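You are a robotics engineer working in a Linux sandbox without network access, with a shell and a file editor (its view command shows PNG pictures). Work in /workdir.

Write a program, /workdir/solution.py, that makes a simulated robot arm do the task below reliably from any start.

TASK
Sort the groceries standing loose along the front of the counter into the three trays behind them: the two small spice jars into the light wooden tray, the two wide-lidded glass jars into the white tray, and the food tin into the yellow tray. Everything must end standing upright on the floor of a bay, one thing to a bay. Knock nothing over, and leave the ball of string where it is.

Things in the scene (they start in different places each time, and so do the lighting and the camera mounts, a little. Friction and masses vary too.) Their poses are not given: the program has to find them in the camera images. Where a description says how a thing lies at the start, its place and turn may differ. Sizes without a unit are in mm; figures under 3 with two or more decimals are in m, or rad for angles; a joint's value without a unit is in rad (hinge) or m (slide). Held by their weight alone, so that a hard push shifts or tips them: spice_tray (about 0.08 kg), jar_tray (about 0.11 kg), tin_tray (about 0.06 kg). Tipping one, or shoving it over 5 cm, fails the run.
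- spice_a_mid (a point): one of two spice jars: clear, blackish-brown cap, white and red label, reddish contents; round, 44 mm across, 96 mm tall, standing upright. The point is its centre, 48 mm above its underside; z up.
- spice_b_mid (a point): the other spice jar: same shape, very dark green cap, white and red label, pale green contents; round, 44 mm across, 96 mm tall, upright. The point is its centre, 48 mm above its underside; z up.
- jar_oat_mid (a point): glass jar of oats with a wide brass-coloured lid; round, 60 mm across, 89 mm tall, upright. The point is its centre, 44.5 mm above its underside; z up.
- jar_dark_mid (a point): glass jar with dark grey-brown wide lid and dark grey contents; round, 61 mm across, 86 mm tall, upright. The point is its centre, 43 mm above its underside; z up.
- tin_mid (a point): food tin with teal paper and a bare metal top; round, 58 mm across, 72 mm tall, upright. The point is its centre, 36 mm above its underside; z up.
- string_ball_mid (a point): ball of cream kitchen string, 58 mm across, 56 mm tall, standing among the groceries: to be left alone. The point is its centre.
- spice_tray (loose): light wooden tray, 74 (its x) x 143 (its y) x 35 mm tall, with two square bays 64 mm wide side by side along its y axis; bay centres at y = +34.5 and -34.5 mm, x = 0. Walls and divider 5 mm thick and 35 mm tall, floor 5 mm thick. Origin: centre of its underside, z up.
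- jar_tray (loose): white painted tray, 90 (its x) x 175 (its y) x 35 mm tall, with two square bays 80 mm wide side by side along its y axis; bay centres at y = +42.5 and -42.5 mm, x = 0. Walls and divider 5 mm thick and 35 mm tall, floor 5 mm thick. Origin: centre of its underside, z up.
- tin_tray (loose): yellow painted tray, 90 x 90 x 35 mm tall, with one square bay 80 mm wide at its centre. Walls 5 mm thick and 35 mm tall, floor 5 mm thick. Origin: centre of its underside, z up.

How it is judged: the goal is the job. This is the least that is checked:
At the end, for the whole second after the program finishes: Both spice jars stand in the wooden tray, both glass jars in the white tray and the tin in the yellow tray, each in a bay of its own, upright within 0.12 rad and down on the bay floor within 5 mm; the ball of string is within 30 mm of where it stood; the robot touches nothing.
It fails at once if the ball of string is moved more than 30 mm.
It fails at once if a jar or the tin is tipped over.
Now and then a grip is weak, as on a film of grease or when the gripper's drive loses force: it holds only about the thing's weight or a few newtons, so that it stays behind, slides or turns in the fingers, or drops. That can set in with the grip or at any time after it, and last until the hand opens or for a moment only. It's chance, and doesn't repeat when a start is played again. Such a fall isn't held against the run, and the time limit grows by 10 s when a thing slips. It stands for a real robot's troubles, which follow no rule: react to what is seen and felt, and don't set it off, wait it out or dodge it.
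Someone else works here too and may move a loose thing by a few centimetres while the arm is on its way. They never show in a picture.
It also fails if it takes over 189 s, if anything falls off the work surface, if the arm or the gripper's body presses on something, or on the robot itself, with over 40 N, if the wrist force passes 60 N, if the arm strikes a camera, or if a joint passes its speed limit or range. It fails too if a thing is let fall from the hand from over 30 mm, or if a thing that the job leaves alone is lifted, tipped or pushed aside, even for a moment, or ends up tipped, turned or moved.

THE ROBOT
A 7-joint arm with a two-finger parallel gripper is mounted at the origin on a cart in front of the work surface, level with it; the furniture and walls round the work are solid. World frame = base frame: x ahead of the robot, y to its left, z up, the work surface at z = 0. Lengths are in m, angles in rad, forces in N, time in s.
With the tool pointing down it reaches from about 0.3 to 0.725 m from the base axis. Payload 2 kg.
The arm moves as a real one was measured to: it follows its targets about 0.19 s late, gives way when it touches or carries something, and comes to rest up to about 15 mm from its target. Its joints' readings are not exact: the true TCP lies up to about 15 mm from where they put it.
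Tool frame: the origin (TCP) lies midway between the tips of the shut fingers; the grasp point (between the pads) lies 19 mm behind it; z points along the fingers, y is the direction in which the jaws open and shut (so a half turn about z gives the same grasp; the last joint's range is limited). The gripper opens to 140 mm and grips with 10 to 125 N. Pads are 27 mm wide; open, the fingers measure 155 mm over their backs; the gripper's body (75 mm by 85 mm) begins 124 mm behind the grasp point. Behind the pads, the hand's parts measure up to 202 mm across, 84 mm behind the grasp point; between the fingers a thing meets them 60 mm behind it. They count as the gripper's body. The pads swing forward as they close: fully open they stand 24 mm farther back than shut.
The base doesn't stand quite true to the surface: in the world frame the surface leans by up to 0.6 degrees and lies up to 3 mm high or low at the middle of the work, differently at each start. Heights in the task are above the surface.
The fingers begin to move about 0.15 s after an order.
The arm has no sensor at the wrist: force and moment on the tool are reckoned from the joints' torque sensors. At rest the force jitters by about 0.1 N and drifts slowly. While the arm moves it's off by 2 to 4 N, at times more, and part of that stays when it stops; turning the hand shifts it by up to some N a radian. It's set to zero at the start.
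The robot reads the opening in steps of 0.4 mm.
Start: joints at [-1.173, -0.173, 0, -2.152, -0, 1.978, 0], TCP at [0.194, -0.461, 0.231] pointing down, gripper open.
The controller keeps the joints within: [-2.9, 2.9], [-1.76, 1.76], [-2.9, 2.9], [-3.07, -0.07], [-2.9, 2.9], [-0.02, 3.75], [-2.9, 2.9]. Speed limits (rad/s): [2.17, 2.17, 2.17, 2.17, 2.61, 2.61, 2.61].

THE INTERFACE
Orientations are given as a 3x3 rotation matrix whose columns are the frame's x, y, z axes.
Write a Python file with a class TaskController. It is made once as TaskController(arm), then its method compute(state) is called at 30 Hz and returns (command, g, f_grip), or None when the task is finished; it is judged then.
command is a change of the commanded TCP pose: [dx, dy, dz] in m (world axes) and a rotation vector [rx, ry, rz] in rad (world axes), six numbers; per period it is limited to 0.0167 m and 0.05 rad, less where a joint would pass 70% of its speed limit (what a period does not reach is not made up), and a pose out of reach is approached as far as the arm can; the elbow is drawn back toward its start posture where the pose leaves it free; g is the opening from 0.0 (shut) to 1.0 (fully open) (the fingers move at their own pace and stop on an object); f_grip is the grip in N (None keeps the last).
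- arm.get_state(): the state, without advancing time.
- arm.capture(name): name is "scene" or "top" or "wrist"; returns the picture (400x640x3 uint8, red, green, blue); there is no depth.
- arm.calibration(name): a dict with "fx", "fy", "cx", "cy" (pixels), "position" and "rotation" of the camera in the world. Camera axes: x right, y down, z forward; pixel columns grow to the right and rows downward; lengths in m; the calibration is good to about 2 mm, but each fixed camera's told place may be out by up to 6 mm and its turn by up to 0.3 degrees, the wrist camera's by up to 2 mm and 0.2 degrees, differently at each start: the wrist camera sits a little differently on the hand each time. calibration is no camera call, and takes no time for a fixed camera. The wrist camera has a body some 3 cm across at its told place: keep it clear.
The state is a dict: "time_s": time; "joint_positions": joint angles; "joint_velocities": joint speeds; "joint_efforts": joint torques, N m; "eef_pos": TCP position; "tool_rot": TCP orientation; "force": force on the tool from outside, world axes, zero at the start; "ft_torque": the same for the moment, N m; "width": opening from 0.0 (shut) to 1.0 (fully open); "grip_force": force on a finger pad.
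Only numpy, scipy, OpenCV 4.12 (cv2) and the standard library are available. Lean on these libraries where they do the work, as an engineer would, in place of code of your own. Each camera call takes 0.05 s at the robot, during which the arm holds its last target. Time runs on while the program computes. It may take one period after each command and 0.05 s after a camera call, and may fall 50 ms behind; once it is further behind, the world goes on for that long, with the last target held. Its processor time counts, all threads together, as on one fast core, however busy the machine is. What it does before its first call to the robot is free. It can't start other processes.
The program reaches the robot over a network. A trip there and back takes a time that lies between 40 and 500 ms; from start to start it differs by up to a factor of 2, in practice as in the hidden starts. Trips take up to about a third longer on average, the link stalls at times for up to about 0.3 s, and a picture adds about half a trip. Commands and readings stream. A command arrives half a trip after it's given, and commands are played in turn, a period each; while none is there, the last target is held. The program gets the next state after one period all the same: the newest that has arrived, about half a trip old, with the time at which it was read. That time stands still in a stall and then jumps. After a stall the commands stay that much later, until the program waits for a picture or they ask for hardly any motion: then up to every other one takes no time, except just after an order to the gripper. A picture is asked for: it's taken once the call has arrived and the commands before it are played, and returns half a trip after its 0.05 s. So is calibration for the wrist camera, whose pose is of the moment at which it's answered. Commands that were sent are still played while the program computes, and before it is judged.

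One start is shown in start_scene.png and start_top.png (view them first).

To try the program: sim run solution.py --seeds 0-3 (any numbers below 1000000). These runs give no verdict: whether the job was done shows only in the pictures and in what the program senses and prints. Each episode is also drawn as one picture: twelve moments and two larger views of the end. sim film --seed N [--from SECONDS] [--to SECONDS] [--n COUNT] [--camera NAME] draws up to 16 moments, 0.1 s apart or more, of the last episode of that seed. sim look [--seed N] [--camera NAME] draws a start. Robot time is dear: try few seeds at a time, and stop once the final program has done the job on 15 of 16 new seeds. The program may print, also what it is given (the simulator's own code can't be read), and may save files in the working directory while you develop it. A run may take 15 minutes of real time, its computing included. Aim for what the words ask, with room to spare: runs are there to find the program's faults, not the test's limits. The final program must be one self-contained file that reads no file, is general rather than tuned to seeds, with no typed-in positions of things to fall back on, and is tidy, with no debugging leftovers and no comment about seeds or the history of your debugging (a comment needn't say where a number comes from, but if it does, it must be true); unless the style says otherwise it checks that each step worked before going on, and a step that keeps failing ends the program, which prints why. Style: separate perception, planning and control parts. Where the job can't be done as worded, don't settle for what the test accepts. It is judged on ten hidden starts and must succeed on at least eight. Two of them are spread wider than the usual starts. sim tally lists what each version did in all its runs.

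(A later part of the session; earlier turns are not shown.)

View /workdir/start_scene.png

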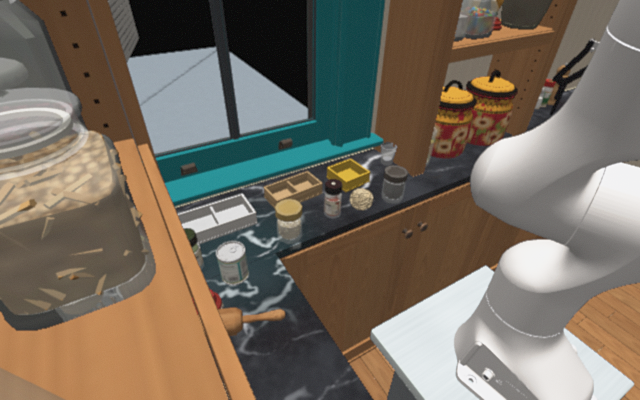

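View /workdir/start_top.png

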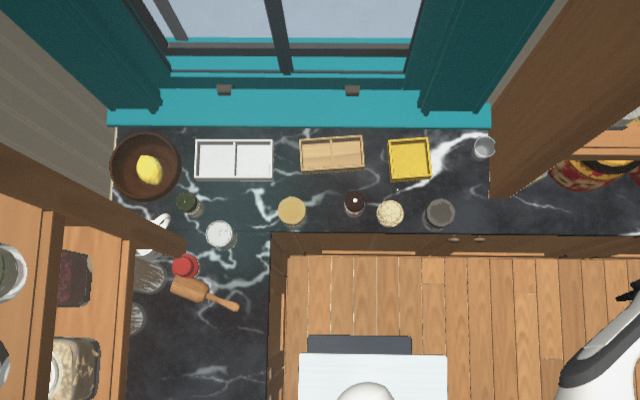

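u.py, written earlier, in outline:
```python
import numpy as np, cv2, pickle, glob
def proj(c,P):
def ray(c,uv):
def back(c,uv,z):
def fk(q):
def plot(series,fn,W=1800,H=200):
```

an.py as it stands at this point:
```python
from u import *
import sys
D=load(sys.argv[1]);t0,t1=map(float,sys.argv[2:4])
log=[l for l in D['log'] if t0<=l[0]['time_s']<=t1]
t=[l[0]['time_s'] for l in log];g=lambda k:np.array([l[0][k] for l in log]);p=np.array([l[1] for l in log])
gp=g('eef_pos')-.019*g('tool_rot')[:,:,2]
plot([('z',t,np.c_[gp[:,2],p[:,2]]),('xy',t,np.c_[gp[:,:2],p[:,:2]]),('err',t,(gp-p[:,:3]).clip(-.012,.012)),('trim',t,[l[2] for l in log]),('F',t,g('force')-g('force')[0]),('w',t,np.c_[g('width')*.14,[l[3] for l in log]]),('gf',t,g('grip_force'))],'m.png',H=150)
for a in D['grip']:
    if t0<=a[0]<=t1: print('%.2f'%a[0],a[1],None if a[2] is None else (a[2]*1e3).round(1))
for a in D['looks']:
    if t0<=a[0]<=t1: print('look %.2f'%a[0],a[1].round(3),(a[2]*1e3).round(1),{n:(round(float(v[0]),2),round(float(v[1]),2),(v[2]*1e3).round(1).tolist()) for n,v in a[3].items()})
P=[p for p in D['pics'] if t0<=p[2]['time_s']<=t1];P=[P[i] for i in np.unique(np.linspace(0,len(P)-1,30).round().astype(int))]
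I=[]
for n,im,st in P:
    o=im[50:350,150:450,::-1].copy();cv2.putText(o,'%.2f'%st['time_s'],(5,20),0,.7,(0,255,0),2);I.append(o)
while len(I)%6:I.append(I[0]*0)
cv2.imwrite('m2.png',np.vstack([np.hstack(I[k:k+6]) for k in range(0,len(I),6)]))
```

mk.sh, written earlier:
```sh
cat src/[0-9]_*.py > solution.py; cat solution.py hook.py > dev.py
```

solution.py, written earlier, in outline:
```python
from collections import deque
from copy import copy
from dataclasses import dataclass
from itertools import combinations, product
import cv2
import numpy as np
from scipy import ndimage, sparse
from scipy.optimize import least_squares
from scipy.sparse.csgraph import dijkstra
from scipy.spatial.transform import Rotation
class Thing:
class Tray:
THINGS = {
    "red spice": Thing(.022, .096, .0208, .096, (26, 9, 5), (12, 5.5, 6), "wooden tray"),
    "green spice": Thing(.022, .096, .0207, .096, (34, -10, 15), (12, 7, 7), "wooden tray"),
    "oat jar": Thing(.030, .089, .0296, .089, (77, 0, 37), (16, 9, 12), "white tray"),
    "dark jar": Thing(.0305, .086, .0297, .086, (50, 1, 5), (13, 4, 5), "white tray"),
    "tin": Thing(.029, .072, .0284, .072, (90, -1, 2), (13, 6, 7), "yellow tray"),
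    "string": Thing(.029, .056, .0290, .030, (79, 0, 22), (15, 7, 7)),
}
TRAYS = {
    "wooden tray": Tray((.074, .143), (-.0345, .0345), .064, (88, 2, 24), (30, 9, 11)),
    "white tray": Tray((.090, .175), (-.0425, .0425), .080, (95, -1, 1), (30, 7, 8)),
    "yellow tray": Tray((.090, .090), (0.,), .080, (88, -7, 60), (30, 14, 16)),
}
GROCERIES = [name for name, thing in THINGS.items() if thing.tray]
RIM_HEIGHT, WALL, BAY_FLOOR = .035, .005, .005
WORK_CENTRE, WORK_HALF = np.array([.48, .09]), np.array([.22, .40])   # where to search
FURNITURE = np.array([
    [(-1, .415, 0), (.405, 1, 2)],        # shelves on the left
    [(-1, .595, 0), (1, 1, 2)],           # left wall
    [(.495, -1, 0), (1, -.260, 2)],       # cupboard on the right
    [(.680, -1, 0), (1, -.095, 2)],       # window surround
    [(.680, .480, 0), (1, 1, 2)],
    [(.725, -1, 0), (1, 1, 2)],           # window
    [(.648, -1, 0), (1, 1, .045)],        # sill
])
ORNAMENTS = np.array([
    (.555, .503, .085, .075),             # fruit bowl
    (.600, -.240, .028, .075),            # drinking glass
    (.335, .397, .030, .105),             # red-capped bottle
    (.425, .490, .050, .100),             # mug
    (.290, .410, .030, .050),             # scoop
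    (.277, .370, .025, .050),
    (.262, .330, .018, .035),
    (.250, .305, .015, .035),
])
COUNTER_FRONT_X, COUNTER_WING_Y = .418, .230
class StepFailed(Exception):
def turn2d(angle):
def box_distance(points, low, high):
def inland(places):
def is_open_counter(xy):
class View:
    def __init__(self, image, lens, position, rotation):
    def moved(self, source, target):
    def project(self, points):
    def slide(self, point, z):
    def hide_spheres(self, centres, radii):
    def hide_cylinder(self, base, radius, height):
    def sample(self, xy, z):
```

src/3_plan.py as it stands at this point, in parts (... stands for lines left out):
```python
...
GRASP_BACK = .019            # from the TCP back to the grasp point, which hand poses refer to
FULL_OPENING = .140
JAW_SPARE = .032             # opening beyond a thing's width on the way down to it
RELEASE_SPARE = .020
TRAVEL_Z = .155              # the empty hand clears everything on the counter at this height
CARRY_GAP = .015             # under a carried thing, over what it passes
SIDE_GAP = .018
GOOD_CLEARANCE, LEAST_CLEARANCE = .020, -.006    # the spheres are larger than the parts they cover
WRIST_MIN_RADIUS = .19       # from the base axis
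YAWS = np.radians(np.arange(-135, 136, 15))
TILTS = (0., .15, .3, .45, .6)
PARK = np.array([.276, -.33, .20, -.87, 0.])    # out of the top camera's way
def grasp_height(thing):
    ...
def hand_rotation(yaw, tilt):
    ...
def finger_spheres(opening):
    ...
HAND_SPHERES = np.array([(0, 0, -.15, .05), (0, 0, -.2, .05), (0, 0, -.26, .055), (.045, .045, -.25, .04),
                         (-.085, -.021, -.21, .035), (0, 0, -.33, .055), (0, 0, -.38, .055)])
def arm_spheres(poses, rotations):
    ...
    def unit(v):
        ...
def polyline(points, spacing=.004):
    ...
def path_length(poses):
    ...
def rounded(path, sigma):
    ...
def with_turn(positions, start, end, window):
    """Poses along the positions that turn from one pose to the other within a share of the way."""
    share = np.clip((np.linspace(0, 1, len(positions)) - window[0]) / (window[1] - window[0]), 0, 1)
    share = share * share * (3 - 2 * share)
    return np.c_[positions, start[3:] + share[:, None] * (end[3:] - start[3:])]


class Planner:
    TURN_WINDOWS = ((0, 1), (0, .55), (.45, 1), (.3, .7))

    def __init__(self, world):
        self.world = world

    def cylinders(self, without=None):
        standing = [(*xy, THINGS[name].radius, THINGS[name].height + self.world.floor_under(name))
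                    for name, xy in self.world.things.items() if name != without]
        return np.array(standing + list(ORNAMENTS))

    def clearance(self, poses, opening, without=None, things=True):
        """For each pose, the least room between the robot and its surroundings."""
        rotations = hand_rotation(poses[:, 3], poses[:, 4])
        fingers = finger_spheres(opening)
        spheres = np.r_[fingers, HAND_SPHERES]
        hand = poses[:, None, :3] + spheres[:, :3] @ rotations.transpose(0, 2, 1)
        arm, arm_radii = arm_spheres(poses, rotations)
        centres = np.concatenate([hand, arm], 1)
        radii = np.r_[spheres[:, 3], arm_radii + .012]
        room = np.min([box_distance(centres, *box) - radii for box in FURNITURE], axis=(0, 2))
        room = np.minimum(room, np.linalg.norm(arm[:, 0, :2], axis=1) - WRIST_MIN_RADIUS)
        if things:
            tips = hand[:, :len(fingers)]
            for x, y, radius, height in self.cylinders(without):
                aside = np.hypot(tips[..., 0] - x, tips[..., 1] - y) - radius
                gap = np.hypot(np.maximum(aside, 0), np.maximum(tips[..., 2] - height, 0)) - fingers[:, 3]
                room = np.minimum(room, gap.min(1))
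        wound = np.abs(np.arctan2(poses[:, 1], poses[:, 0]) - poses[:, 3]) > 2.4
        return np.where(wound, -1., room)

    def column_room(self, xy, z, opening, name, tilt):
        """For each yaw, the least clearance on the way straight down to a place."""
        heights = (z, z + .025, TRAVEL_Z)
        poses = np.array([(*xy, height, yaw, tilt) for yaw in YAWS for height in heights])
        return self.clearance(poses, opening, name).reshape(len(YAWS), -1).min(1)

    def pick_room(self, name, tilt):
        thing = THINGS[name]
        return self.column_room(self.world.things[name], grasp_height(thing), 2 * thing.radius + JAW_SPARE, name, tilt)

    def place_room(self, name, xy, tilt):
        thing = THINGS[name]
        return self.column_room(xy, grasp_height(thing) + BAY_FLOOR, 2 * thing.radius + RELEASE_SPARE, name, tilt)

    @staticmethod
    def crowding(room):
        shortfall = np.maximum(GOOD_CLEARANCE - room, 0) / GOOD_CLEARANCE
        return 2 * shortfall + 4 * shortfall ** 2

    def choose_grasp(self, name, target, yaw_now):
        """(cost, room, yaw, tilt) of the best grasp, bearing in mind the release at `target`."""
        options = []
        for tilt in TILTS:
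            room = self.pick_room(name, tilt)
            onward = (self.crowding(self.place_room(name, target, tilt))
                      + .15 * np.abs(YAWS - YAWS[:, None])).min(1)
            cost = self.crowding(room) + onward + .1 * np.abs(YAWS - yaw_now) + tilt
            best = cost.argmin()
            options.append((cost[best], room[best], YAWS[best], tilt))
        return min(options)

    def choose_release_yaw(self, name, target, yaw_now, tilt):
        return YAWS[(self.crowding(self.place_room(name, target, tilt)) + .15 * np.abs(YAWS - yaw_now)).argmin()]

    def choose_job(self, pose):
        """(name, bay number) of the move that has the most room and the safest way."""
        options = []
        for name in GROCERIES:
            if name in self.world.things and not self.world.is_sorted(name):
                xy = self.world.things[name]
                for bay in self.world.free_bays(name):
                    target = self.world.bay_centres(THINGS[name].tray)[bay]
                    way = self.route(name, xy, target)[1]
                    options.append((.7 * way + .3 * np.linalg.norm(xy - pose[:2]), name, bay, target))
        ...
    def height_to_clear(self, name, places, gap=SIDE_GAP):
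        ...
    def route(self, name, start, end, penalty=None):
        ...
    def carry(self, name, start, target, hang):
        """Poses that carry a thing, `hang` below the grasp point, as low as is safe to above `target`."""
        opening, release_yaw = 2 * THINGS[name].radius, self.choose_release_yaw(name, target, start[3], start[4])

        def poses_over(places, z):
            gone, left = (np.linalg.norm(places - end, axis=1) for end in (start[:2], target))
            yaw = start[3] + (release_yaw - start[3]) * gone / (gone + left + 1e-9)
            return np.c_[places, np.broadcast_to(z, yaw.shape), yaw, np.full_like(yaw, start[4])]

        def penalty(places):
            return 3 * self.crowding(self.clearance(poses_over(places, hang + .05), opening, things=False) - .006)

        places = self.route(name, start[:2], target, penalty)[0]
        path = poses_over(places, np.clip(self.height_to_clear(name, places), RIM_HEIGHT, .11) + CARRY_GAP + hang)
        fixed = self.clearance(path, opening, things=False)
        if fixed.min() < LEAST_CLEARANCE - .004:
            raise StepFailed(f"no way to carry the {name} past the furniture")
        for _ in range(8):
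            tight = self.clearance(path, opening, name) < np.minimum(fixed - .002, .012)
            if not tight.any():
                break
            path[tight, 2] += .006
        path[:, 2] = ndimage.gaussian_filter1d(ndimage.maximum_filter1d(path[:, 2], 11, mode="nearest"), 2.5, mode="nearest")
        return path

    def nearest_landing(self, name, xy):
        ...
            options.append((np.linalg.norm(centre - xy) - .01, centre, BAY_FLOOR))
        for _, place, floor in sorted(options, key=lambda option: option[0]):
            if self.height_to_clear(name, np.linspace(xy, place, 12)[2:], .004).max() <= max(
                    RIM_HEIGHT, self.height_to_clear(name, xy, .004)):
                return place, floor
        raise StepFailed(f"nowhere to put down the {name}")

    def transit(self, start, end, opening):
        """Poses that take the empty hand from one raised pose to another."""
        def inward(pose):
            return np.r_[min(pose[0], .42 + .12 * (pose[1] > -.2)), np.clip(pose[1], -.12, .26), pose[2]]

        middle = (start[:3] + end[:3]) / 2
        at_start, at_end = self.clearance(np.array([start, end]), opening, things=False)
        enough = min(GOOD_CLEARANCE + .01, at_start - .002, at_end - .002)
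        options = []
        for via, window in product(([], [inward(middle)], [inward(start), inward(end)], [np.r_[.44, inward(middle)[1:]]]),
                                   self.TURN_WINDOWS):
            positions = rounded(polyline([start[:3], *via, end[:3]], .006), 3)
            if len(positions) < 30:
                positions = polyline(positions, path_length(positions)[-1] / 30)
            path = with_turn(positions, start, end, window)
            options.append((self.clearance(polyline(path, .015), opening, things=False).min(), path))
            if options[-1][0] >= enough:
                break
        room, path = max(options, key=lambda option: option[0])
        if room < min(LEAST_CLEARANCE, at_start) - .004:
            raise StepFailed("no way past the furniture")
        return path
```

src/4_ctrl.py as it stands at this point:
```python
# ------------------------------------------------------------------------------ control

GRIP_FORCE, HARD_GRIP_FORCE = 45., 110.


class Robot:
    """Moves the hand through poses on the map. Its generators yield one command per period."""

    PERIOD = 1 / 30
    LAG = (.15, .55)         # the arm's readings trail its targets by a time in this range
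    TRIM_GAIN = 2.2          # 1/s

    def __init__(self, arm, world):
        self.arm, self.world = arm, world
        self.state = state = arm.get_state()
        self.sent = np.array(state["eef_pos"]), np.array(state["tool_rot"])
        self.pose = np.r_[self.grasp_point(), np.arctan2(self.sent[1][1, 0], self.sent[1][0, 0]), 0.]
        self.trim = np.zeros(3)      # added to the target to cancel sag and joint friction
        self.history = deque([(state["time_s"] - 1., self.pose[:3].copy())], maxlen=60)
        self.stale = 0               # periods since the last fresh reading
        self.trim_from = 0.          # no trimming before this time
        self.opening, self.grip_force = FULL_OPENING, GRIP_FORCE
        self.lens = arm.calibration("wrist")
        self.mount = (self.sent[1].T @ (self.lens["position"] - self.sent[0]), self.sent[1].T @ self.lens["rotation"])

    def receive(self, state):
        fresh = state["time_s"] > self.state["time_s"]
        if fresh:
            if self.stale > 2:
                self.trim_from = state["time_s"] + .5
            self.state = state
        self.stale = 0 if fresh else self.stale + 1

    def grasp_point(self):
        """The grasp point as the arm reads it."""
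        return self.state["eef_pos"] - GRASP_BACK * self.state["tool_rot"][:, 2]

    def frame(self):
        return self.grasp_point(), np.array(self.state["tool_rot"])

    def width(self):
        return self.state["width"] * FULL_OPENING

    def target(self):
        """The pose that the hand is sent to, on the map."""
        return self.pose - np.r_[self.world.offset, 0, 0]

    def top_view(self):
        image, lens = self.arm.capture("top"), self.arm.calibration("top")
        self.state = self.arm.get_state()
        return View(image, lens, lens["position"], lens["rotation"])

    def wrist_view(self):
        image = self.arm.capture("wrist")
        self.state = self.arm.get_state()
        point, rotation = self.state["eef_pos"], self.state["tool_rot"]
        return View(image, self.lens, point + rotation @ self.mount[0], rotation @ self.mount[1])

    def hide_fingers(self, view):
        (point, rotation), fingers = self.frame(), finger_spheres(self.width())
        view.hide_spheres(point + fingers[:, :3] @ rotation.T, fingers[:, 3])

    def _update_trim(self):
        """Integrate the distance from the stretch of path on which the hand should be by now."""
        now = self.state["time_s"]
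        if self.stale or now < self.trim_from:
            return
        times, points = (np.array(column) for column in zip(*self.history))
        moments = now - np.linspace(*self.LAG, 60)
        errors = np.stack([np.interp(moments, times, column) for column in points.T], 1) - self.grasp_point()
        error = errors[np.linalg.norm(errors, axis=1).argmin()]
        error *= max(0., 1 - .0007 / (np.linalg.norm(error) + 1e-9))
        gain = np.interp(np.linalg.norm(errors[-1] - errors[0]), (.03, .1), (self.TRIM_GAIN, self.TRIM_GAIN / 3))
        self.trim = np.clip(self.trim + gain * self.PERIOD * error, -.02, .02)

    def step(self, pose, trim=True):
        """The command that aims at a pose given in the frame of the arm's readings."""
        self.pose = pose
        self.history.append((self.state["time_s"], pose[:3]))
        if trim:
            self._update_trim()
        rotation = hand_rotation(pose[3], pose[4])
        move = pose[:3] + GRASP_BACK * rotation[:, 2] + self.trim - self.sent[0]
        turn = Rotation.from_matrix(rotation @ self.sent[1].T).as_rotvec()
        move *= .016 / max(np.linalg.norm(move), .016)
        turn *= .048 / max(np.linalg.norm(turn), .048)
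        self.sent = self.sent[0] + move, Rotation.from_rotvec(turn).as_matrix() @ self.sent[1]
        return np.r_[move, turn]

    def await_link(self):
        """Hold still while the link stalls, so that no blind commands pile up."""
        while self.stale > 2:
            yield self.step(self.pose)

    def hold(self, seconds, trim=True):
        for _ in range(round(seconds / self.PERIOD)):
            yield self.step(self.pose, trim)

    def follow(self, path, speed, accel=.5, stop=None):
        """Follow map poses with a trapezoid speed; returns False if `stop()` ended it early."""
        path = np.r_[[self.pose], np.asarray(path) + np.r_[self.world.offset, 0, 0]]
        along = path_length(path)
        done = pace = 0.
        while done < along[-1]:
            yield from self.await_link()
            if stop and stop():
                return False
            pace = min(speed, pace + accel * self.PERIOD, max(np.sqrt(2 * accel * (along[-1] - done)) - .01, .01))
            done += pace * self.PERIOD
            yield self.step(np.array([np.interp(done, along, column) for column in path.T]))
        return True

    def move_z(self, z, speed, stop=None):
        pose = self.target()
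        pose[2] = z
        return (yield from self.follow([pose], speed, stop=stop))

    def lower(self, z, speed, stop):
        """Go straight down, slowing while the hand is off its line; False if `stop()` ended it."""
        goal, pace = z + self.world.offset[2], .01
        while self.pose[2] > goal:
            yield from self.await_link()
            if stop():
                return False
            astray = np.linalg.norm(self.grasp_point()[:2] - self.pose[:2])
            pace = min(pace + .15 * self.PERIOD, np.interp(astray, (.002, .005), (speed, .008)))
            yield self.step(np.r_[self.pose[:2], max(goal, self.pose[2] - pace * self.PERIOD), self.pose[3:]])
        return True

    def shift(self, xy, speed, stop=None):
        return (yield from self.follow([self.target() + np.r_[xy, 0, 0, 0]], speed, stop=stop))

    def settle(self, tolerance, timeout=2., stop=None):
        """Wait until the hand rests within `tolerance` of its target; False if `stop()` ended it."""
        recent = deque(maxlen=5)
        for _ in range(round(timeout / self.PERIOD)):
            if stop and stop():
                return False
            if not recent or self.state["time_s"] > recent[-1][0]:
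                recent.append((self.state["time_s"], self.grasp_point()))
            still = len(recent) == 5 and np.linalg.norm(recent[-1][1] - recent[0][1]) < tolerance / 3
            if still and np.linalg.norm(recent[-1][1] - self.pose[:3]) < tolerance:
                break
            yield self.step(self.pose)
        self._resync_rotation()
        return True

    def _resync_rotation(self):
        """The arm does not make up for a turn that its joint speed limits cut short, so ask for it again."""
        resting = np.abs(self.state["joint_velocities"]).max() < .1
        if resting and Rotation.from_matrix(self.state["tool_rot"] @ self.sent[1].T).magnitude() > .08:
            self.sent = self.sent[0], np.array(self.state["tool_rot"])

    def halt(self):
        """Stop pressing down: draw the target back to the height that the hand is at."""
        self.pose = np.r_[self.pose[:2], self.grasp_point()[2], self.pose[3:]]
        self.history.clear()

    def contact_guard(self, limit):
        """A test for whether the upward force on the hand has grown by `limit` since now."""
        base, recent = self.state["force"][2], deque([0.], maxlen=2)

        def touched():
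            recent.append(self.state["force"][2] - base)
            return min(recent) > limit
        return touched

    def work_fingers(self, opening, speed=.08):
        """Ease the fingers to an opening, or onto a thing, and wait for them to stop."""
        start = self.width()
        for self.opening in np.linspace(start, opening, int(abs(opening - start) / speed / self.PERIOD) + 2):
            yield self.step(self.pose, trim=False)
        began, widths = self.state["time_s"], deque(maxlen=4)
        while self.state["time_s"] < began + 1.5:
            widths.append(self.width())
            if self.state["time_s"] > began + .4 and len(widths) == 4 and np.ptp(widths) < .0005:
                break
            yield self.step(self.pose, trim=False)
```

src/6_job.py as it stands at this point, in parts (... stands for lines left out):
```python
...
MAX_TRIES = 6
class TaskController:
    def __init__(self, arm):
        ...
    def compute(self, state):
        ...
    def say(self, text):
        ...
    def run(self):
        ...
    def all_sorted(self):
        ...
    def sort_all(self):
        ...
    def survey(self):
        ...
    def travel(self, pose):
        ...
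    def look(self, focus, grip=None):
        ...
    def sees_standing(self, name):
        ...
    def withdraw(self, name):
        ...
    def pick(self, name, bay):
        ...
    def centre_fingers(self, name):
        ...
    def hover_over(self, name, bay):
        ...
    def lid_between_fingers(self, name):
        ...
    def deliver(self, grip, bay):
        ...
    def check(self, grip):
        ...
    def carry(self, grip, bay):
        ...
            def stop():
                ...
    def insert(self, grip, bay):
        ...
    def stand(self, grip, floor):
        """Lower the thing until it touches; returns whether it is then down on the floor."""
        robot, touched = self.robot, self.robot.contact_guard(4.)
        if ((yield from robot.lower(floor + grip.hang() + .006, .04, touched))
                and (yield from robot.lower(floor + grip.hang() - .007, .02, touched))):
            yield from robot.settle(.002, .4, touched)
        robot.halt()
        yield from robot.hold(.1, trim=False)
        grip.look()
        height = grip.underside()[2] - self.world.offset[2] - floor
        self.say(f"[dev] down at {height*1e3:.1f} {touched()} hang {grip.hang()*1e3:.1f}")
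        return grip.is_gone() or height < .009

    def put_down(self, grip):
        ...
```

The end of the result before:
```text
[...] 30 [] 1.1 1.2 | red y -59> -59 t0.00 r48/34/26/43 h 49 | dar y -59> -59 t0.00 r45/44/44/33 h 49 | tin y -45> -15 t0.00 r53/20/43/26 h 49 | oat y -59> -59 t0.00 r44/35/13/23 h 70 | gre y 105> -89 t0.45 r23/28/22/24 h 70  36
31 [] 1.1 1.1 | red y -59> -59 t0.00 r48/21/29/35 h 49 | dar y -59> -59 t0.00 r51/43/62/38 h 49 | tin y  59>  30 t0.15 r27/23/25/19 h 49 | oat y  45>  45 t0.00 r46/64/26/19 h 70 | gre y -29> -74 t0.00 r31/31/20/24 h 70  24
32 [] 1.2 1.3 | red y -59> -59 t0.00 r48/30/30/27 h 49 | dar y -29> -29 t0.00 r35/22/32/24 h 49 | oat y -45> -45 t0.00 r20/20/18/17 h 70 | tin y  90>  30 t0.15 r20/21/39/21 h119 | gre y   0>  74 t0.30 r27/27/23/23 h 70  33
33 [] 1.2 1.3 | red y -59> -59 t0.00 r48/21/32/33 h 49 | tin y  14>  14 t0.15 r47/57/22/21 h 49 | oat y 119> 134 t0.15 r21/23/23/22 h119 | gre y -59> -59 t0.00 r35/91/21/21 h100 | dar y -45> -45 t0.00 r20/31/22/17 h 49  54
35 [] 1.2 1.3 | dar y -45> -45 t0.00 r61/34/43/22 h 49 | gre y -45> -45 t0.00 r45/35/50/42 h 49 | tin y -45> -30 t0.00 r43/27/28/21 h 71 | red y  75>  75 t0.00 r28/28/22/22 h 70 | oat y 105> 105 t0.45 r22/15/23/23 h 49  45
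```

```bash
cd /workdir; python3 - <<'E'
p=open('src/3_plan.py').read()
a=p.index("    def clearance(self");b=p.index("    def column_room")
p=p[:a]+'''    @staticmethod
    def arm_room(poses, opening):
        """For each pose, the least room between the robot and the furniture or its own limits."""
        rotations = hand_rotation(poses[:, 3], poses[:, 4])
        spheres = np.r_[finger_spheres(opening), HAND_SPHERES]
        hand = poses[:, None, :3] + spheres[:, :3] @ rotations.transpose(0, 2, 1)
        arm, arm_radii = arm_spheres(poses, rotations)
        centres, radii = np.concatenate([hand, arm], 1), np.r_[spheres[:, 3], arm_radii + .012]
        room = np.min([box_distance(centres, *box) - radii for box in FURNITURE], axis=(0, 2))
        room = np.minimum(room, np.linalg.norm(arm[:, 0, :2], axis=1) - WRIST_MIN_RADIUS)
        wound_up = np.abs(np.arctan2(poses[:, 1], poses[:, 0]) - poses[:, 3]) > 2.4
        return np.where(wound_up, -1., room)

    def finger_room(self, poses, opening, without):
        """For each pose, the least room between the fingers and what stands on the counter."""
        fingers = finger_spheres(opening)
        centres = poses[:, None, :3] + fingers[:, :3] @ hand_rotation(poses[:, 3], poses[:, 4]).transpose(0, 2, 1)
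        room = np.full(len(poses), np.inf)
        for x, y, radius, height in self.cylinders(without):
            aside = np.hypot(centres[..., 0] - x, centres[..., 1] - y) - radius
            gap = np.hypot(np.maximum(aside, 0), np.maximum(centres[..., 2] - height, 0)) - fingers[:, 3]
            room = np.minimum(room, gap.min(1))
        return room

'''+p[b:]
p=p.replace("        return self.clearance(poses, opening, name).reshape(len(YAWS), -1).min(1)","        room = np.minimum(self.arm_room(poses, opening), self.finger_room(poses, opening, name))\n        return room.reshape(len(YAWS), -1).min(1)")
p=p.replace("""        fixed = self.clearance(path, opening, things=False)
        if fixed.min() <""","""        if self.arm_room(path, opening).min() <""")
p=p.replace("tight = self.clearance(path, opening, name) < np.minimum(fixed - .002, .012)","tight = self.finger_room(path, opening, name) < CARRY_GAP")
p=p.replace("self.clearance(","self.arm_room(").replace(", opening, things=False)",", opening)")
open('src/3_plan.py','w').write(p)
E
sh mk.sh
cat > t10.py <<'E'
from u import *
from solution import *
import sys
for f in sys.argv[1:]:
    D=pickle.load(open(f,'rb'));Lt=np.array([l[0] for l in D['looks']]);res={};hist=[]
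    def put(k,v,t,n):
        if k not in res or v<res[k][0]: res[k]=(v,t,n)
    for st,pose,trim,op,off in D['log']:
        t=st['time_s'];i=np.searchsorted(Lt,t,'right')-1
        if i<0: continue
        L=D['looks'][i];w=WorldMap();w.things={k:a for k,a in L[4].items() if k in THINGS};w.trays=L[5];P=Planner(w)
        R=st['tool_rot'];g=st['eef_pos']-.019*R[:,2]-off;ps=np.array([[*g,np.arctan2(R[1,0],R[0,0]),np.arcsin(R[2,0])]])
        put('arm',P.arm_room(ps,st['width']*.14)[0],t,'')
        if st['grip_force']>1:
            n=min(D['grip'],key=lambda a:abs(a[0]-t))[1];th=THINGS[n];z=g[2]-grasp_height(th)-.002
            for x,y,r,h in P.cylinders(n): put('held',np.hypot(max(np.hypot(g[0]-x,g[1]-y)-r-th.radius,0),max(z-h,0)),t,n)
            put('fing',P.finger_room(ps,st['width']*.14,n)[0],t,n)
            tx,ty=w.trays[th.tray]
            if z<.034 and z>.012 and w.bay_at(g[:2]):
                u=g+R@hand_rotation(pose[3],pose[4]).T@[0,0,-grasp_height(th)]
                put('bay',.01-min(np.abs((u[:2]-b)@turn2d(ty)).max() for b in w.bay_centres(th.tray)),t,n)
            elif P.height_to_clear(n,g[:2],0)>0 and min(np.linalg.norm(g[:2]-b) for b in w.bay_centres(th.tray))>.012: put('rim',z-.035,t,n)
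        else:
            n=min(GROCERIES,key=lambda n:np.linalg.norm(w.things[n]-g[:2]))
            if np.linalg.norm(w.things[n]-g[:2])<.03 and g[2]>.09 or g[2]<.09 and np.linalg.norm(w.things[n]-g[:2])<.03: put('open',P.finger_room(ps,st['width']*.14,n)[0],t,n)
    print(f[-10:-4],*['%s %.0f@%.0f'%(k,v[0]*1e3,v[1]) for k,v in sorted(res.items())])
E
python3 t10.py d/run*.pkl
```

```text
489764 arm 13@82 bay 4@77 fing 20@75 held 7@92 open 25@41 rim 10@30
489977 arm 19@88 bay 0@55 fing 16@47 held 4@48 open 22@44 rim 11@13
490621 arm 15@61 bay 3@110 fing 18@110 held 21@87 open 42@7 rim 14@13
490690 arm 18@20 bay 3@50 fing 26@91 held 17@13 open 29@60 rim 15@68
490764 arm 18@97 bay 3@31 fing 23@51 held 10@49 open 27@8 rim 13@13
491459 arm 15@98 bay -1@98 fing 21@94 held 20@97 open 26@81 rim 12@30
492783 arm 15@23 bay 2@78 fing 19@30 held 12@69 open 17@48 rim 10@32
```

```bash
cd /workdir; cat > t11.py <<'E'
from u import *
from solution import *
import sys
out=[]
for a in sys.argv[1:]:
    f,t0,t1=a.split(',');t0=float(t0);t1=float(t1);D=pickle.load(open(f'd/run_{f}.pkl','rb'));im=np.full((700,900,3),255,'u1')
    log=[l for l in D['log'] if t0<l[0]['time_s']<t1];c=np.mean([l[1][:2] for l in log],0);px=lambda p:tuple(int(v) for v in (450-(p[1]-c[1])*2200,350-(p[0]-c[0])*2200))
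    for L in D['looks']:
      if t0-1<L[0]<t1:
        print(f,L[0],(L[2]*1e3).round(1),{n:(v[2]*1e3).round().tolist() for n,v in L[3].items()})
        for n,p in L[4].items():
            if n in THINGS: cv2.circle(im,px(p+L[2][:2]),int(THINGS[n].radius*2200),(150,150,150))
        for n,(xy,yaw) in L[5].items():
            P=(np.array([[1,1],[1,-1],[-1,-1],[-1,1]])*TRAYS[n].size/2)@turn2d(yaw).T+xy+L[2][:2];cv2.polylines(im,[np.array([px(p) for p in P])],True,(0,180,180))
    for st,pose,*_ in log:
        g=st['eef_pos']-.019*st['tool_rot'][:,2];cv2.circle(im,px(pose),1,(0,160,0),-1);cv2.circle(im,px(g),1,(0,0,255),-1)
    out.append(im)
cv2.imwrite('m2.png',np.hstack(out))
E
python3 t11.py 489977,45,57 489764,88,101; cp m2.png m3.png; python3 an.py d/run_489977.pkl 44 58 >/dev/null
```

View /workdir/m3.png

View /workdir/m.png

```text
489977 46.475 [-2.6 -5.7  6.9] {'oat jar': [0.0, 0.0], 'yellow tray': [0.0, 0.0]}
489977 50.1417 [ -3.4 -10.5   2. ] {'oat jar': [0.0, 0.0], 'dark jar': [0.0, 0.0], 'tin': [0.0, 0.0]}
489977 53.025 [ -6.2 -12.7   0.3] {'dark jar': [0.0, 0.0], 'wooden tray': [1.0, -0.0], 'white tray': [0.0, 0.0]}
489977 54.175 [ -6.3 -12.3   0.6] {'dark jar': [0.0, 0.0], 'string': [0.0, 0.0], 'wooden tray': [0.0, 0.0]}
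489764 88.9917 [  6.2 -10.3   4.3] {}
489764 92.6917 [  1.7 -19.9   6.1] {'red spice': [0.0, 0.0], 'green spice': [0.0, 0.0], 'string': [0.0, 0.0], 'wooden tray': [0.0, 0.0]}
489764 95.1083 [ -0.8 -14.8   5.2] {'tin': [0.0, 0.0], 'string': [0.0, 0.0], 'yellow tray': [0.0, 0.0]}
489764 97.975 [ -1.6 -16.    4.6] {'oat jar': [0.0, 0.0], 'white tray': [-0.0, -0.0]}
489764 98.8917 [ -2.  -16.2   4.3] {'oat jar': [0.0, 0.0], 'white tray': [0.0, -0.0]}
```

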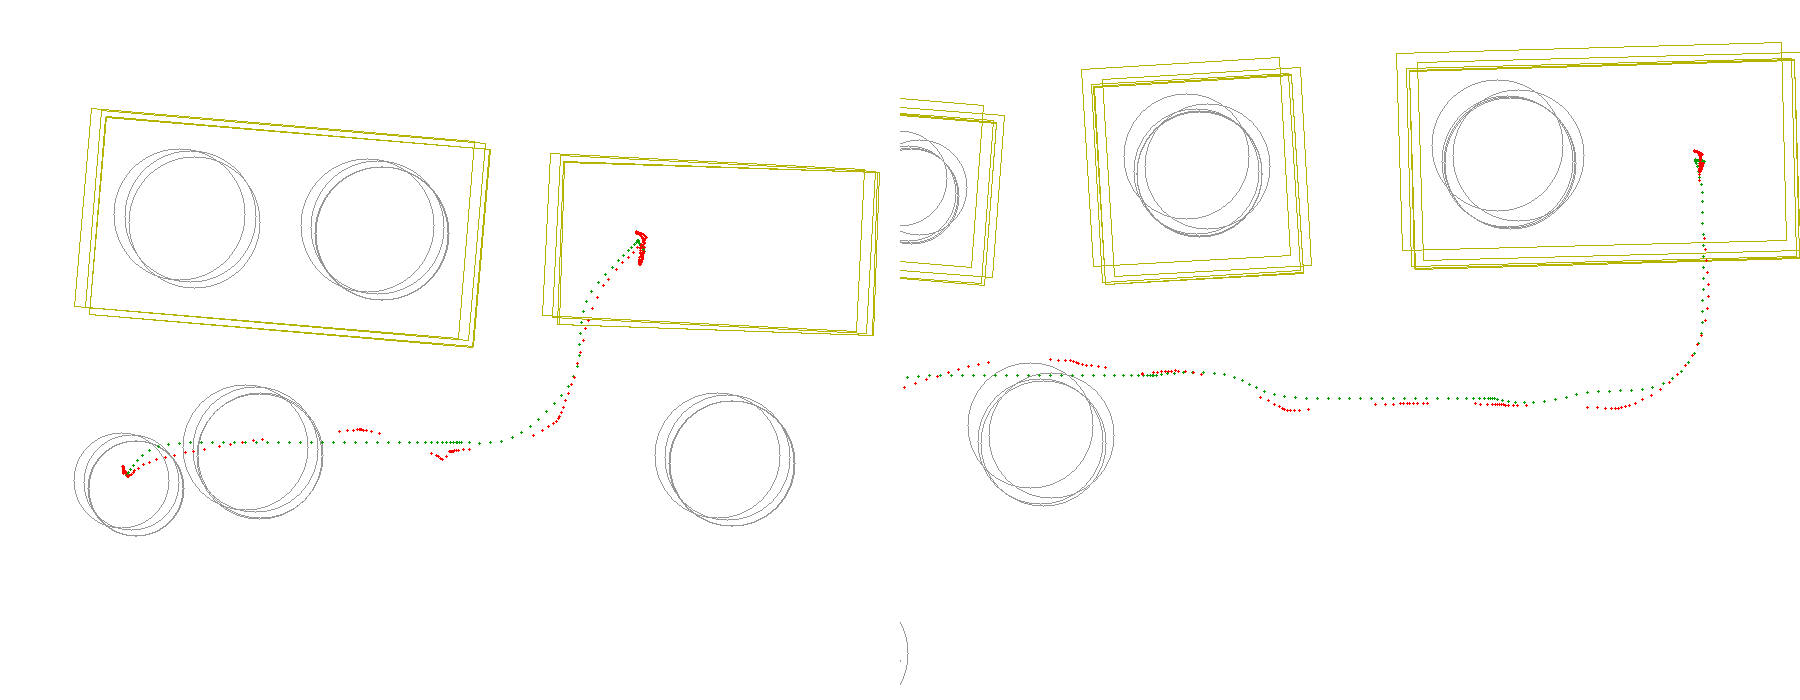

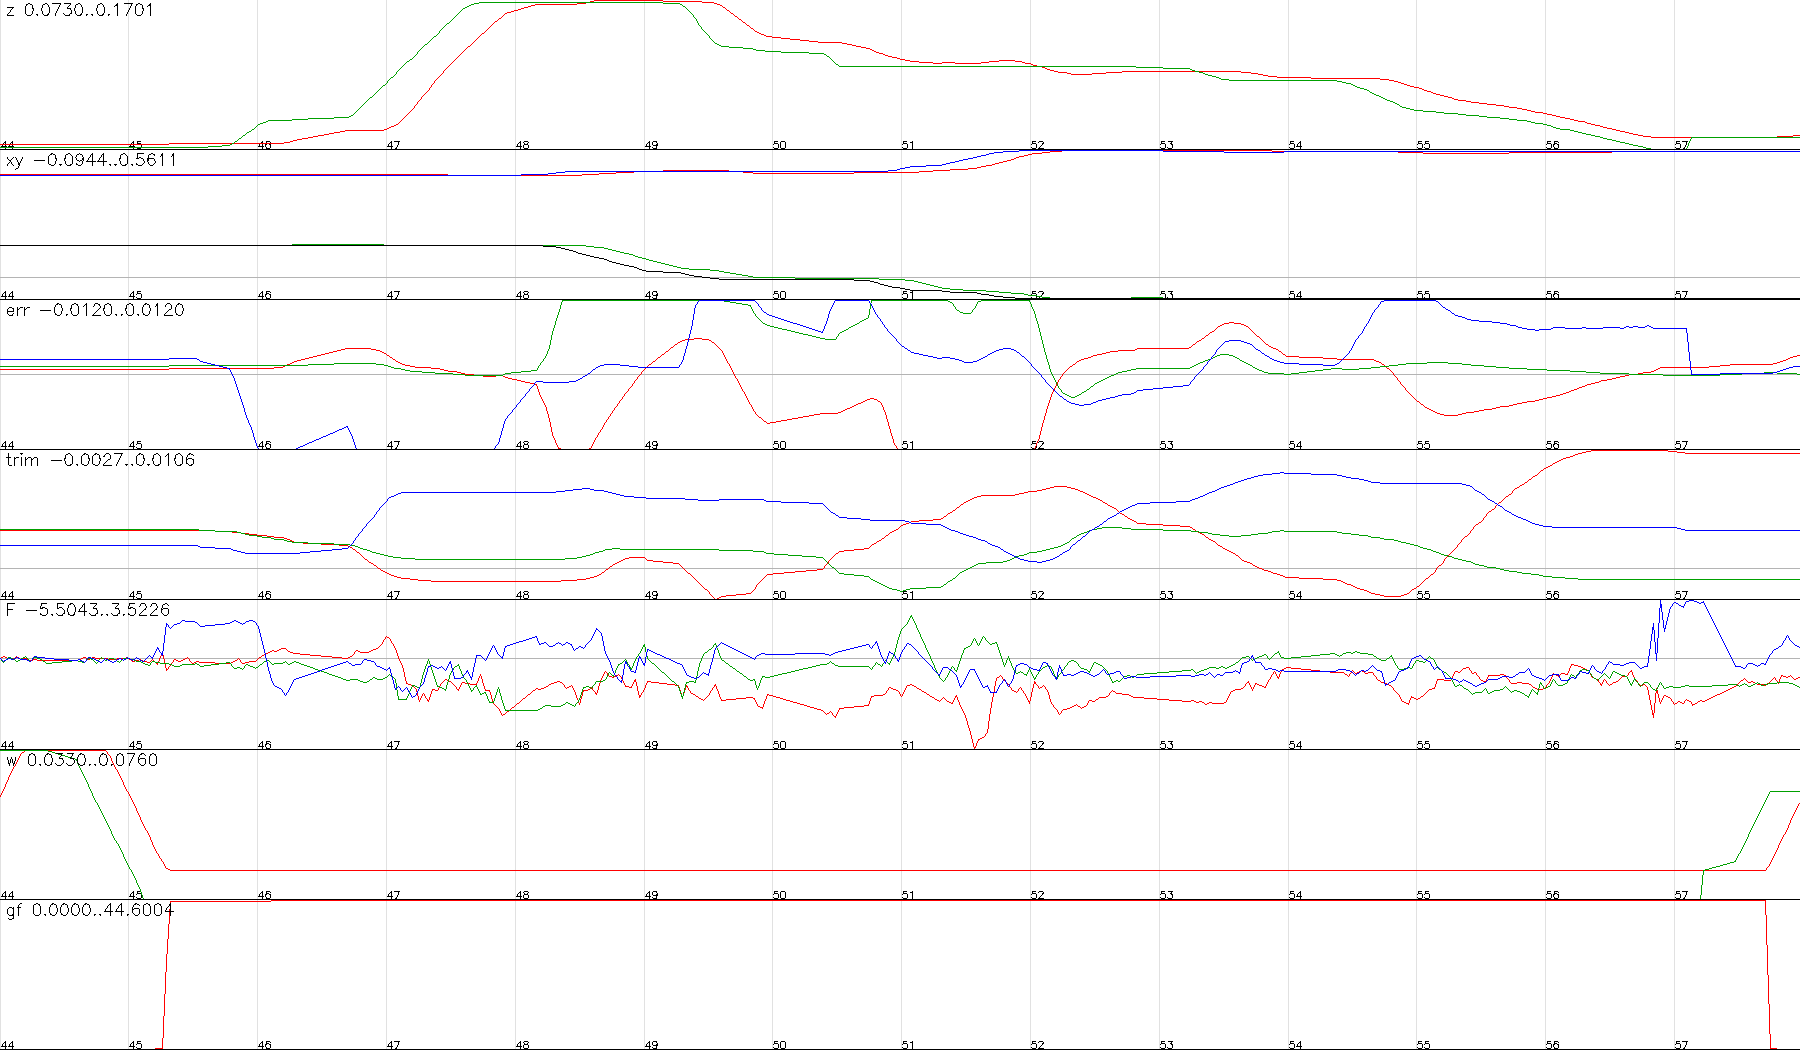

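```bash
cd /workdir; cat > t12.py <<'E'
from u import *
from solution import *
import sys
rows=[]
for f in sys.argv[1:]:
    D=pickle.load(open(f,'rb'));log=D['log'];t=np.array([l[0]['time_s'] for l in log]);P=np.array([l[1] for l in log]);tr=np.array([l[2] for l in log])
    g=np.array([l[0]['eef_pos']-.019*l[0]['tool_rot'][:,2] for l in log])
    for tn,txt in D['notes']:
        if 'down at' not in txt: continue
        t0=max(l[0] for l in D['looks'] if l[0]<tn);i=np.flatnonzero((t>=t0)&(t<tn-.3))
        if len(i)<30 or P[i[0],0]<.52: continue
        i=i[np.flatnonzero(P[i,2]<P[i[0],2]-.0002)[0]:]
        r=P[i[0],:2]/np.linalg.norm(P[i[0],:2]);n=np.array([-r[1],r[0]]);e=(g-P[:,:3])[i,:2]
        rows.append([np.linalg.norm(P[i[0],:2]),P[i[0],4],*(1e3*np.array([tr[i[0],:2]@r,tr[i[-1],:2]@r,e[0]@r,(e@r).min(),(e@r).max(),np.abs(e@n).max()]))])
a=np.array(rows);np.set_printoptions(precision=2);print('reach tilt trim0 trim1 e0 emin emax |etan|');print(a);print(a.mean(0),a.std(0))
E
python3 t12.py d/run*.pkl
```

```text
reach tilt trim0 trim1 e0 emin emax |etan|
[[ 0.58  0.    7.06  6.34 -0.09 -1.93  2.65  0.85]
 [ 0.61  0.    7.1   6.18  0.98 -1.19  2.38  1.44]
 [ 0.58  0.    3.92  8.94 -1.08 -4.09  1.36  1.25]
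 [ 0.65  0.   -0.06  9.6   1.07 -5.08  1.07  2.31]
 [ 0.59  0.    1.66  8.92  2.53 -4.97  2.53  2.55]
 [ 0.56  0.    7.8   7.17 -2.49 -2.73  3.28  0.6 ]
 [ 0.58  0.    4.66  5.13 -0.41 -1.59  1.07  1.07]
 [ 0.56  0.   -1.59 10.26  2.31 -6.87  2.31  1.51]
 [ 0.66  0.    8.15  6.96 -2.29 -2.29  2.98  0.95]
 [ 0.58  0.45  2.7   4.91 -2.57 -2.57  1.18  2.64]
 [ 0.59  0.    6.56  8.34 -1.28 -3.28  2.09  0.81]
 [ 0.58  0.    3.1   9.57 -0.97 -5.56  2.1   0.39]
 [ 0.67  0.15  5.46 10.12 -1.63 -4.54  2.11  2.19]
 [ 0.6   0.    1.92  4.88  2.12 -3.72  2.12  1.74]
 [ 0.6   0.   -2.31 10.2   2.32 -7.55  2.36  2.15]
 [ 0.6   0.    6.05  6.67 -0.27 -2.39  2.07  1.01]
 [ 0.58  0.    7.86  6.19  0.01 -1.58  3.14  0.45]
 [ 0.59  0.    4.06  7.73 -2.03 -5.1   3.01  2.22]
 [ 0.63  0.    5.85 11.52 -1.69 -4.31  1.14  2.8 ]
 [ 0.57  0.    6.31 11.35 -2.68 -4.25  1.73  0.68]
 [ 0.58  0.    6.28  8.52 -1.97 -3.06  1.37  0.44]
 [ 0.57  0.    5.32  9.14 -2.79 -5.04  3.28  0.44]
 [ 0.58  0.    4.67  4.76 -0.85 -0.85  0.29  1.48]
 [ 0.65  0.    2.66  6.16  1.33 -3.47  1.33  2.48]
 [ 0.59  0.    4.24  4.15  2.24 -2.1   2.24  1.88]
 [ 0.57  0.    5.45 10.16 -1.75 -4.7   2.39  0.72]
 [ 0.59  0.    9.55  4.24 -0.43 -0.54  3.47  0.49]
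 [ 0.65  0.    3.64  6.32  0.23 -3.33  1.12  2.5 ]
 [ 0.59  0.    5.36  5.07 -0.34 -0.34  1.46  0.96]
 [ 0.68  0.15 -4.88 10.68 -0.5  -8.08  2.14  1.7 ]
 [ 0.57  0.    5.46  8.24 -3.11 -4.43  3.46  0.47]
 [ 0.6   0.    9.6   5.25 -2.05 -2.05  3.76  0.44]
 [ 0.67  0.45  0.77  4.67  2.71 -3.44  2.71  2.15]
 [ 0.64  0.   -2.1   9.92  2.19 -6.84  2.19  1.64]
 [ 0.59  0.    2.05  4.33 -0.24 -2.58  0.73  1.4 ]]
[ 0.6   0.03  4.12  7.5  -0.39 -3.61  2.13  1.39] [0.03 0.11 3.36 2.27 1.74 1.92 0.85 0.76]
```

```bash
cd /workdir; python3 - <<'E'
s=open('src/4_ctrl.py').read()
a=s.index("    def lower(");b=s.index("    def shift(")
s=s[:a]+'''    def lower(self, z, speed, stop, slow_for=0.):
        """Go straight down, slowing while the hand is off its line; False if `stop()` ended it.

        Joint friction draws a descending hand toward the base, so the trim is eased outward as it starts.
        """
        reach = np.linalg.norm(self.pose[:2])
        outward = np.r_[self.pose[:2] / reach, 0]
        lacking = max(0., np.interp(reach, (.45, .58), (.003, .0065)) - self.trim @ outward)
        start, goal, pace = self.pose[2], z + self.world.offset[2], .01
        while self.pose[2] > goal:
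            yield from self.await_link()
            if stop():
                return False
            astray = np.linalg.norm(self.grasp_point()[:2] - self.pose[:2])
            limit = speed / 2 if self.pose[2] < goal + slow_for else speed
            pace = min(pace + .1 * self.PERIOD, np.interp(astray, (.002, .005), (limit, .008)))
            if start - self.pose[2] < .01:
                self.trim = self.trim + outward * lacking * pace * self.PERIOD / .01
            yield self.step(np.r_[self.pose[:2], max(goal, self.pose[2] - pace * self.PERIOD), self.pose[3:]])
        return True

'''+s[b:]
open('src/4_ctrl.py','w').write(s)
s=open('src/6_job.py').read()
s=s.replace("""        if ((yield from robot.lower(floor + grip.hang() + .006, .04, touched))
                and (yield from robot.lower(floor + grip.hang() - .007, .02, touched))):
""","""        if (yield from robot.lower(floor + grip.hang() - .007, .04, touched, slow_for=.013)):
""")
open('src/6_job.py','w').write(s)
p=open('src/3_plan.py').read()
p=p.replace("""        path = poses_over(places, np.clip(self.height_to_clear(name, places), RIM_HEIGHT, .11) + CARRY_GAP + hang)
""","""        top = np.clip(self.height_to_clear(name, places), RIM_HEIGHT, .11)
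        path = poses_over(places, top + np.where(top > RIM_HEIGHT, CARRY_GAP + .005, CARRY_GAP) + hang)
""").replace("""        path[:, 2] = ndimage.gaussian_filter1d(ndimage.maximum_filter1d(path[:, 2], 11, mode="nearest"), 2.5, mode="nearest")
""","""        raised = ndimage.maximum_filter1d(path[:, 2], 13, mode="nearest")
        path[:, 2] = ndimage.gaussian_filter1d(raised, 2.5, mode="nearest")
""")
open('src/3_plan.py','w').write(p)
E
cat > inject.py <<'E'

# ---- fault injection: loosen the fingers while the thing is over a rim
_B2=TaskController
_CUR=[None]
_gi=Grip.__init__
def _init(s,*a): _gi(s,*a); _CUR[0]=s
Grip.__init__=_init
class TaskController(_B2):
    done=set(); loose=None; count=0
    def compute(s,state):
        G=_CUR[0]; rb=s.robot
        r=super().compute(state)
        if r is None: return r
        if G and rb.opening<G.width and G.name not in s.done:
            u=G.underside()-s.world.offset
            if s.planner.height_to_clear(G.name,u[:2],-.012)==RIM_HEIGHT and u[2]>.04:
                s.done.add(G.name); s.loose=G.width+.0008; s.count=0; s.say(f'[dev] INJECT {G.name} at {u*1e3}')
        if s.loose:
            if rb.opening>s.loose: s.loose=None; _FAKE[0]=False
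            else:
                _FAKE[0]=True
                u=G.underside()-s.world.offset
                return r[0],s.loose/.14,r[2]
        return r
_FAKE=[False]
Grip.is_failing=lambda g: g.slipped or g.unseen>1 or g.is_gone() or (not _FAKE[0] and g.robot.state['grip_force']<.7*GRIP_FORCE)
E
sh mk.sh; cat dev.py inject.py > dev2.py; mv d/run*.pkl d/old; sim run dev2.py --seeds 20-23 | grep -v "drawn\|printed"
```

```text
seed 20: ran (123.16 s, 8.03 s of it while the program computed)
  peaks (forces smoothed over 0.04 s; joint_speed as a share of its limit): {'wrist_N': 6.39, 'joint_speed': 0.32}; upsets: ['spice_a was moved 26 mm at 3.9 s']
       5.2 s  [dev] red spice moved [-17.6  14.4]
      13.8 s  [dev] INJECT red spice at [526.3 226.7  51.6]
      18.5 s  [dev] down at 3.4 False hang 71.3
      20.7 s  the red spice stands in the wooden tray
      30.5 s  [dev] INJECT oat jar at [507.1 -46.3  53.2]
      35.2 s  [dev] down at -0.3 False hang 67.5
      37.5 s  the oat jar stands in the white tray
      49.0 s  [dev] INJECT tin at [521.   83.3  54.1]
      53.6 s  [dev] down at -1.2 False hang 59.7
      56.0 s  the tin stands in the yellow tray
      66.7 s  [dev] put down [0. 0. 0.] gf 3 unseen 0 move [0. 0.] floor 0.0
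      66.8 s  the grip on the dark jar failed
      75.2 s  the grip on the dark jar is weak: gripping again
      77.6 s  the grip on the dark jar is weak: gripping again
      90.9 s  [dev] INJECT dark jar at [ 516.9 -145.5   53.8]
      94.9 s  [dev] down at 4.2 False hang 63.2
      97.2 s  the dark jar stands in the white tray
     110.2 s  [dev] INJECT green spice at [524.4 290.5  53. ]
     114.5 s  [dev] down at 1.6 False hang 73.2
     116.7 s  the green spice stands in the wooden tray
     120.3 s  done: all five stand in their bays
    [dev] log /workdir/d/run_489369.pkl qd (np.float64(0.8136427202063944), 57.5333)
seed 21: ran (119.26 s, 8.75 s of it while the program computed)
  peaks (forces smoothed over 0.04 s; joint_speed as a share of its limit): {'wrist_N': 4.72, 'joint_speed': 0.57}
      13.5 s  [dev] INJECT tin at [534.6 148.2  54.3]
      18.3 s  [dev] down at -0.6 False hang 57.7
      20.7 s  the tin stands in the yellow tray
      31.9 s  [dev] INJECT dark jar at [522.5 251.1  53.7]
      36.4 s  [dev] down at 0.2 False hang 64.6
      38.7 s  the dark jar stands in the white tray
      53.0 s  [dev] INJECT red spice at [541.6  23.9  52.4]
      57.3 s  [dev] down at -0.7 False hang 73.0
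      59.5 s  the red spice stands in the wooden tray
      74.3 s  [dev] INJECT oat jar at [524.9 311.1  93.9]
      81.9 s  [dev] down at -1.0 False hang 66.5
      84.2 s  the oat jar stands in the white tray
      92.9 s  the grip on the green spice is weak: gripping again
     107.5 s  [dev] INJECT green spice at [518.1 -80.8  49.2]
     111.2 s  [dev] down at -0.9 False hang 74.8
     113.4 s  the green spice stands in the wooden tray
     116.4 s  done: all five stand in their bays
    [dev] log /workdir/d/run_489268.pkl qd (np.float64(1.4927144763758584), 85.9667)
seed 22: ran (101.12 s, 7.62 s of it while the program computed)
  peaks (forces smoothed over 0.04 s; joint_speed as a share of its limit): {'wrist_N': 7.31, 'joint_speed': 0.34}
      12.2 s  [dev] INJECT red spice at [ 508.5 -118.6   54.1]
      16.7 s  [dev] down at 0.4 False hang 69.7
      18.9 s  the red spice stands in the wooden tray
      28.6 s  [dev] INJECT dark jar at [502.1 266.9  55.4]
      33.0 s  [dev] down at -0.1 False hang 62.8
      35.2 s  the dark jar stands in the white tray
      44.8 s  [dev] INJECT green spice at [538.3  -6.9  50.8]
      48.9 s  [dev] down at 0.8 False hang 72.4
      51.1 s  the green spice stands in the wooden tray
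      64.6 s  [dev] INJECT tin at [517.8 145.   76.1]
      70.1 s  [dev] down at -2.0 False hang 62.4
      72.8 s  the tin stands in the yellow tray
      86.4 s  [dev] INJECT oat jar at [496.2 316.1  53.8]
      91.4 s  [dev] down at -1.2 False hang 68.7
      93.6 s  the oat jar stands in the white tray
      98.4 s  done: all five stand in their bays
    [dev] log /workdir/d/run_488857.pkl qd (np.float64(0.8689982749723325), 53.4167)
seed 23: ran (102.32 s, 7.03 s of it while the program computed)
  peaks (forces smoothed over 0.04 s; joint_speed as a share of its limit): {'wrist_N': 6.66, 'joint_speed': 0.42}; upsets: ['spice_a was moved 27 mm at 4.6 s']
       5.8 s  [dev] red spice moved [22.4 15.9]
      15.1 s  [dev] INJECT green spice at [514.7 276.6  53.8]
      19.9 s  [dev] down at 2.8 False hang 70.2
      22.1 s  the green spice stands in the wooden tray
      31.9 s  [dev] INJECT tin at [559.2 -64.5  48.6]
      36.2 s  [dev] down at 1.3 False hang 60.5
      38.5 s  the tin stands in the yellow tray
      49.7 s  [dev] INJECT dark jar at [556.9  -0.5  52.1]
      53.7 s  [dev] down at 1.8 False hang 62.3
      56.0 s  the dark jar stands in the white tray
      68.0 s  [dev] INJECT red spice at [517.  331.5  52.4]
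      72.8 s  [dev] down at -1.4 False hang 74.0
      75.0 s  the red spice stands in the wooden tray
      87.6 s  [dev] INJECT oat jar at [506.  158.7  60.4]
      92.9 s  [dev] down at -3.6 False hang 65.2
      95.3 s  the oat jar stands in the white tray
      99.5 s  done: all five stand in their bays
    [dev] log /workdir/d/run_490053.pkl qd (np.float64(1.0842991637461155), 58.5833)
4 run
```

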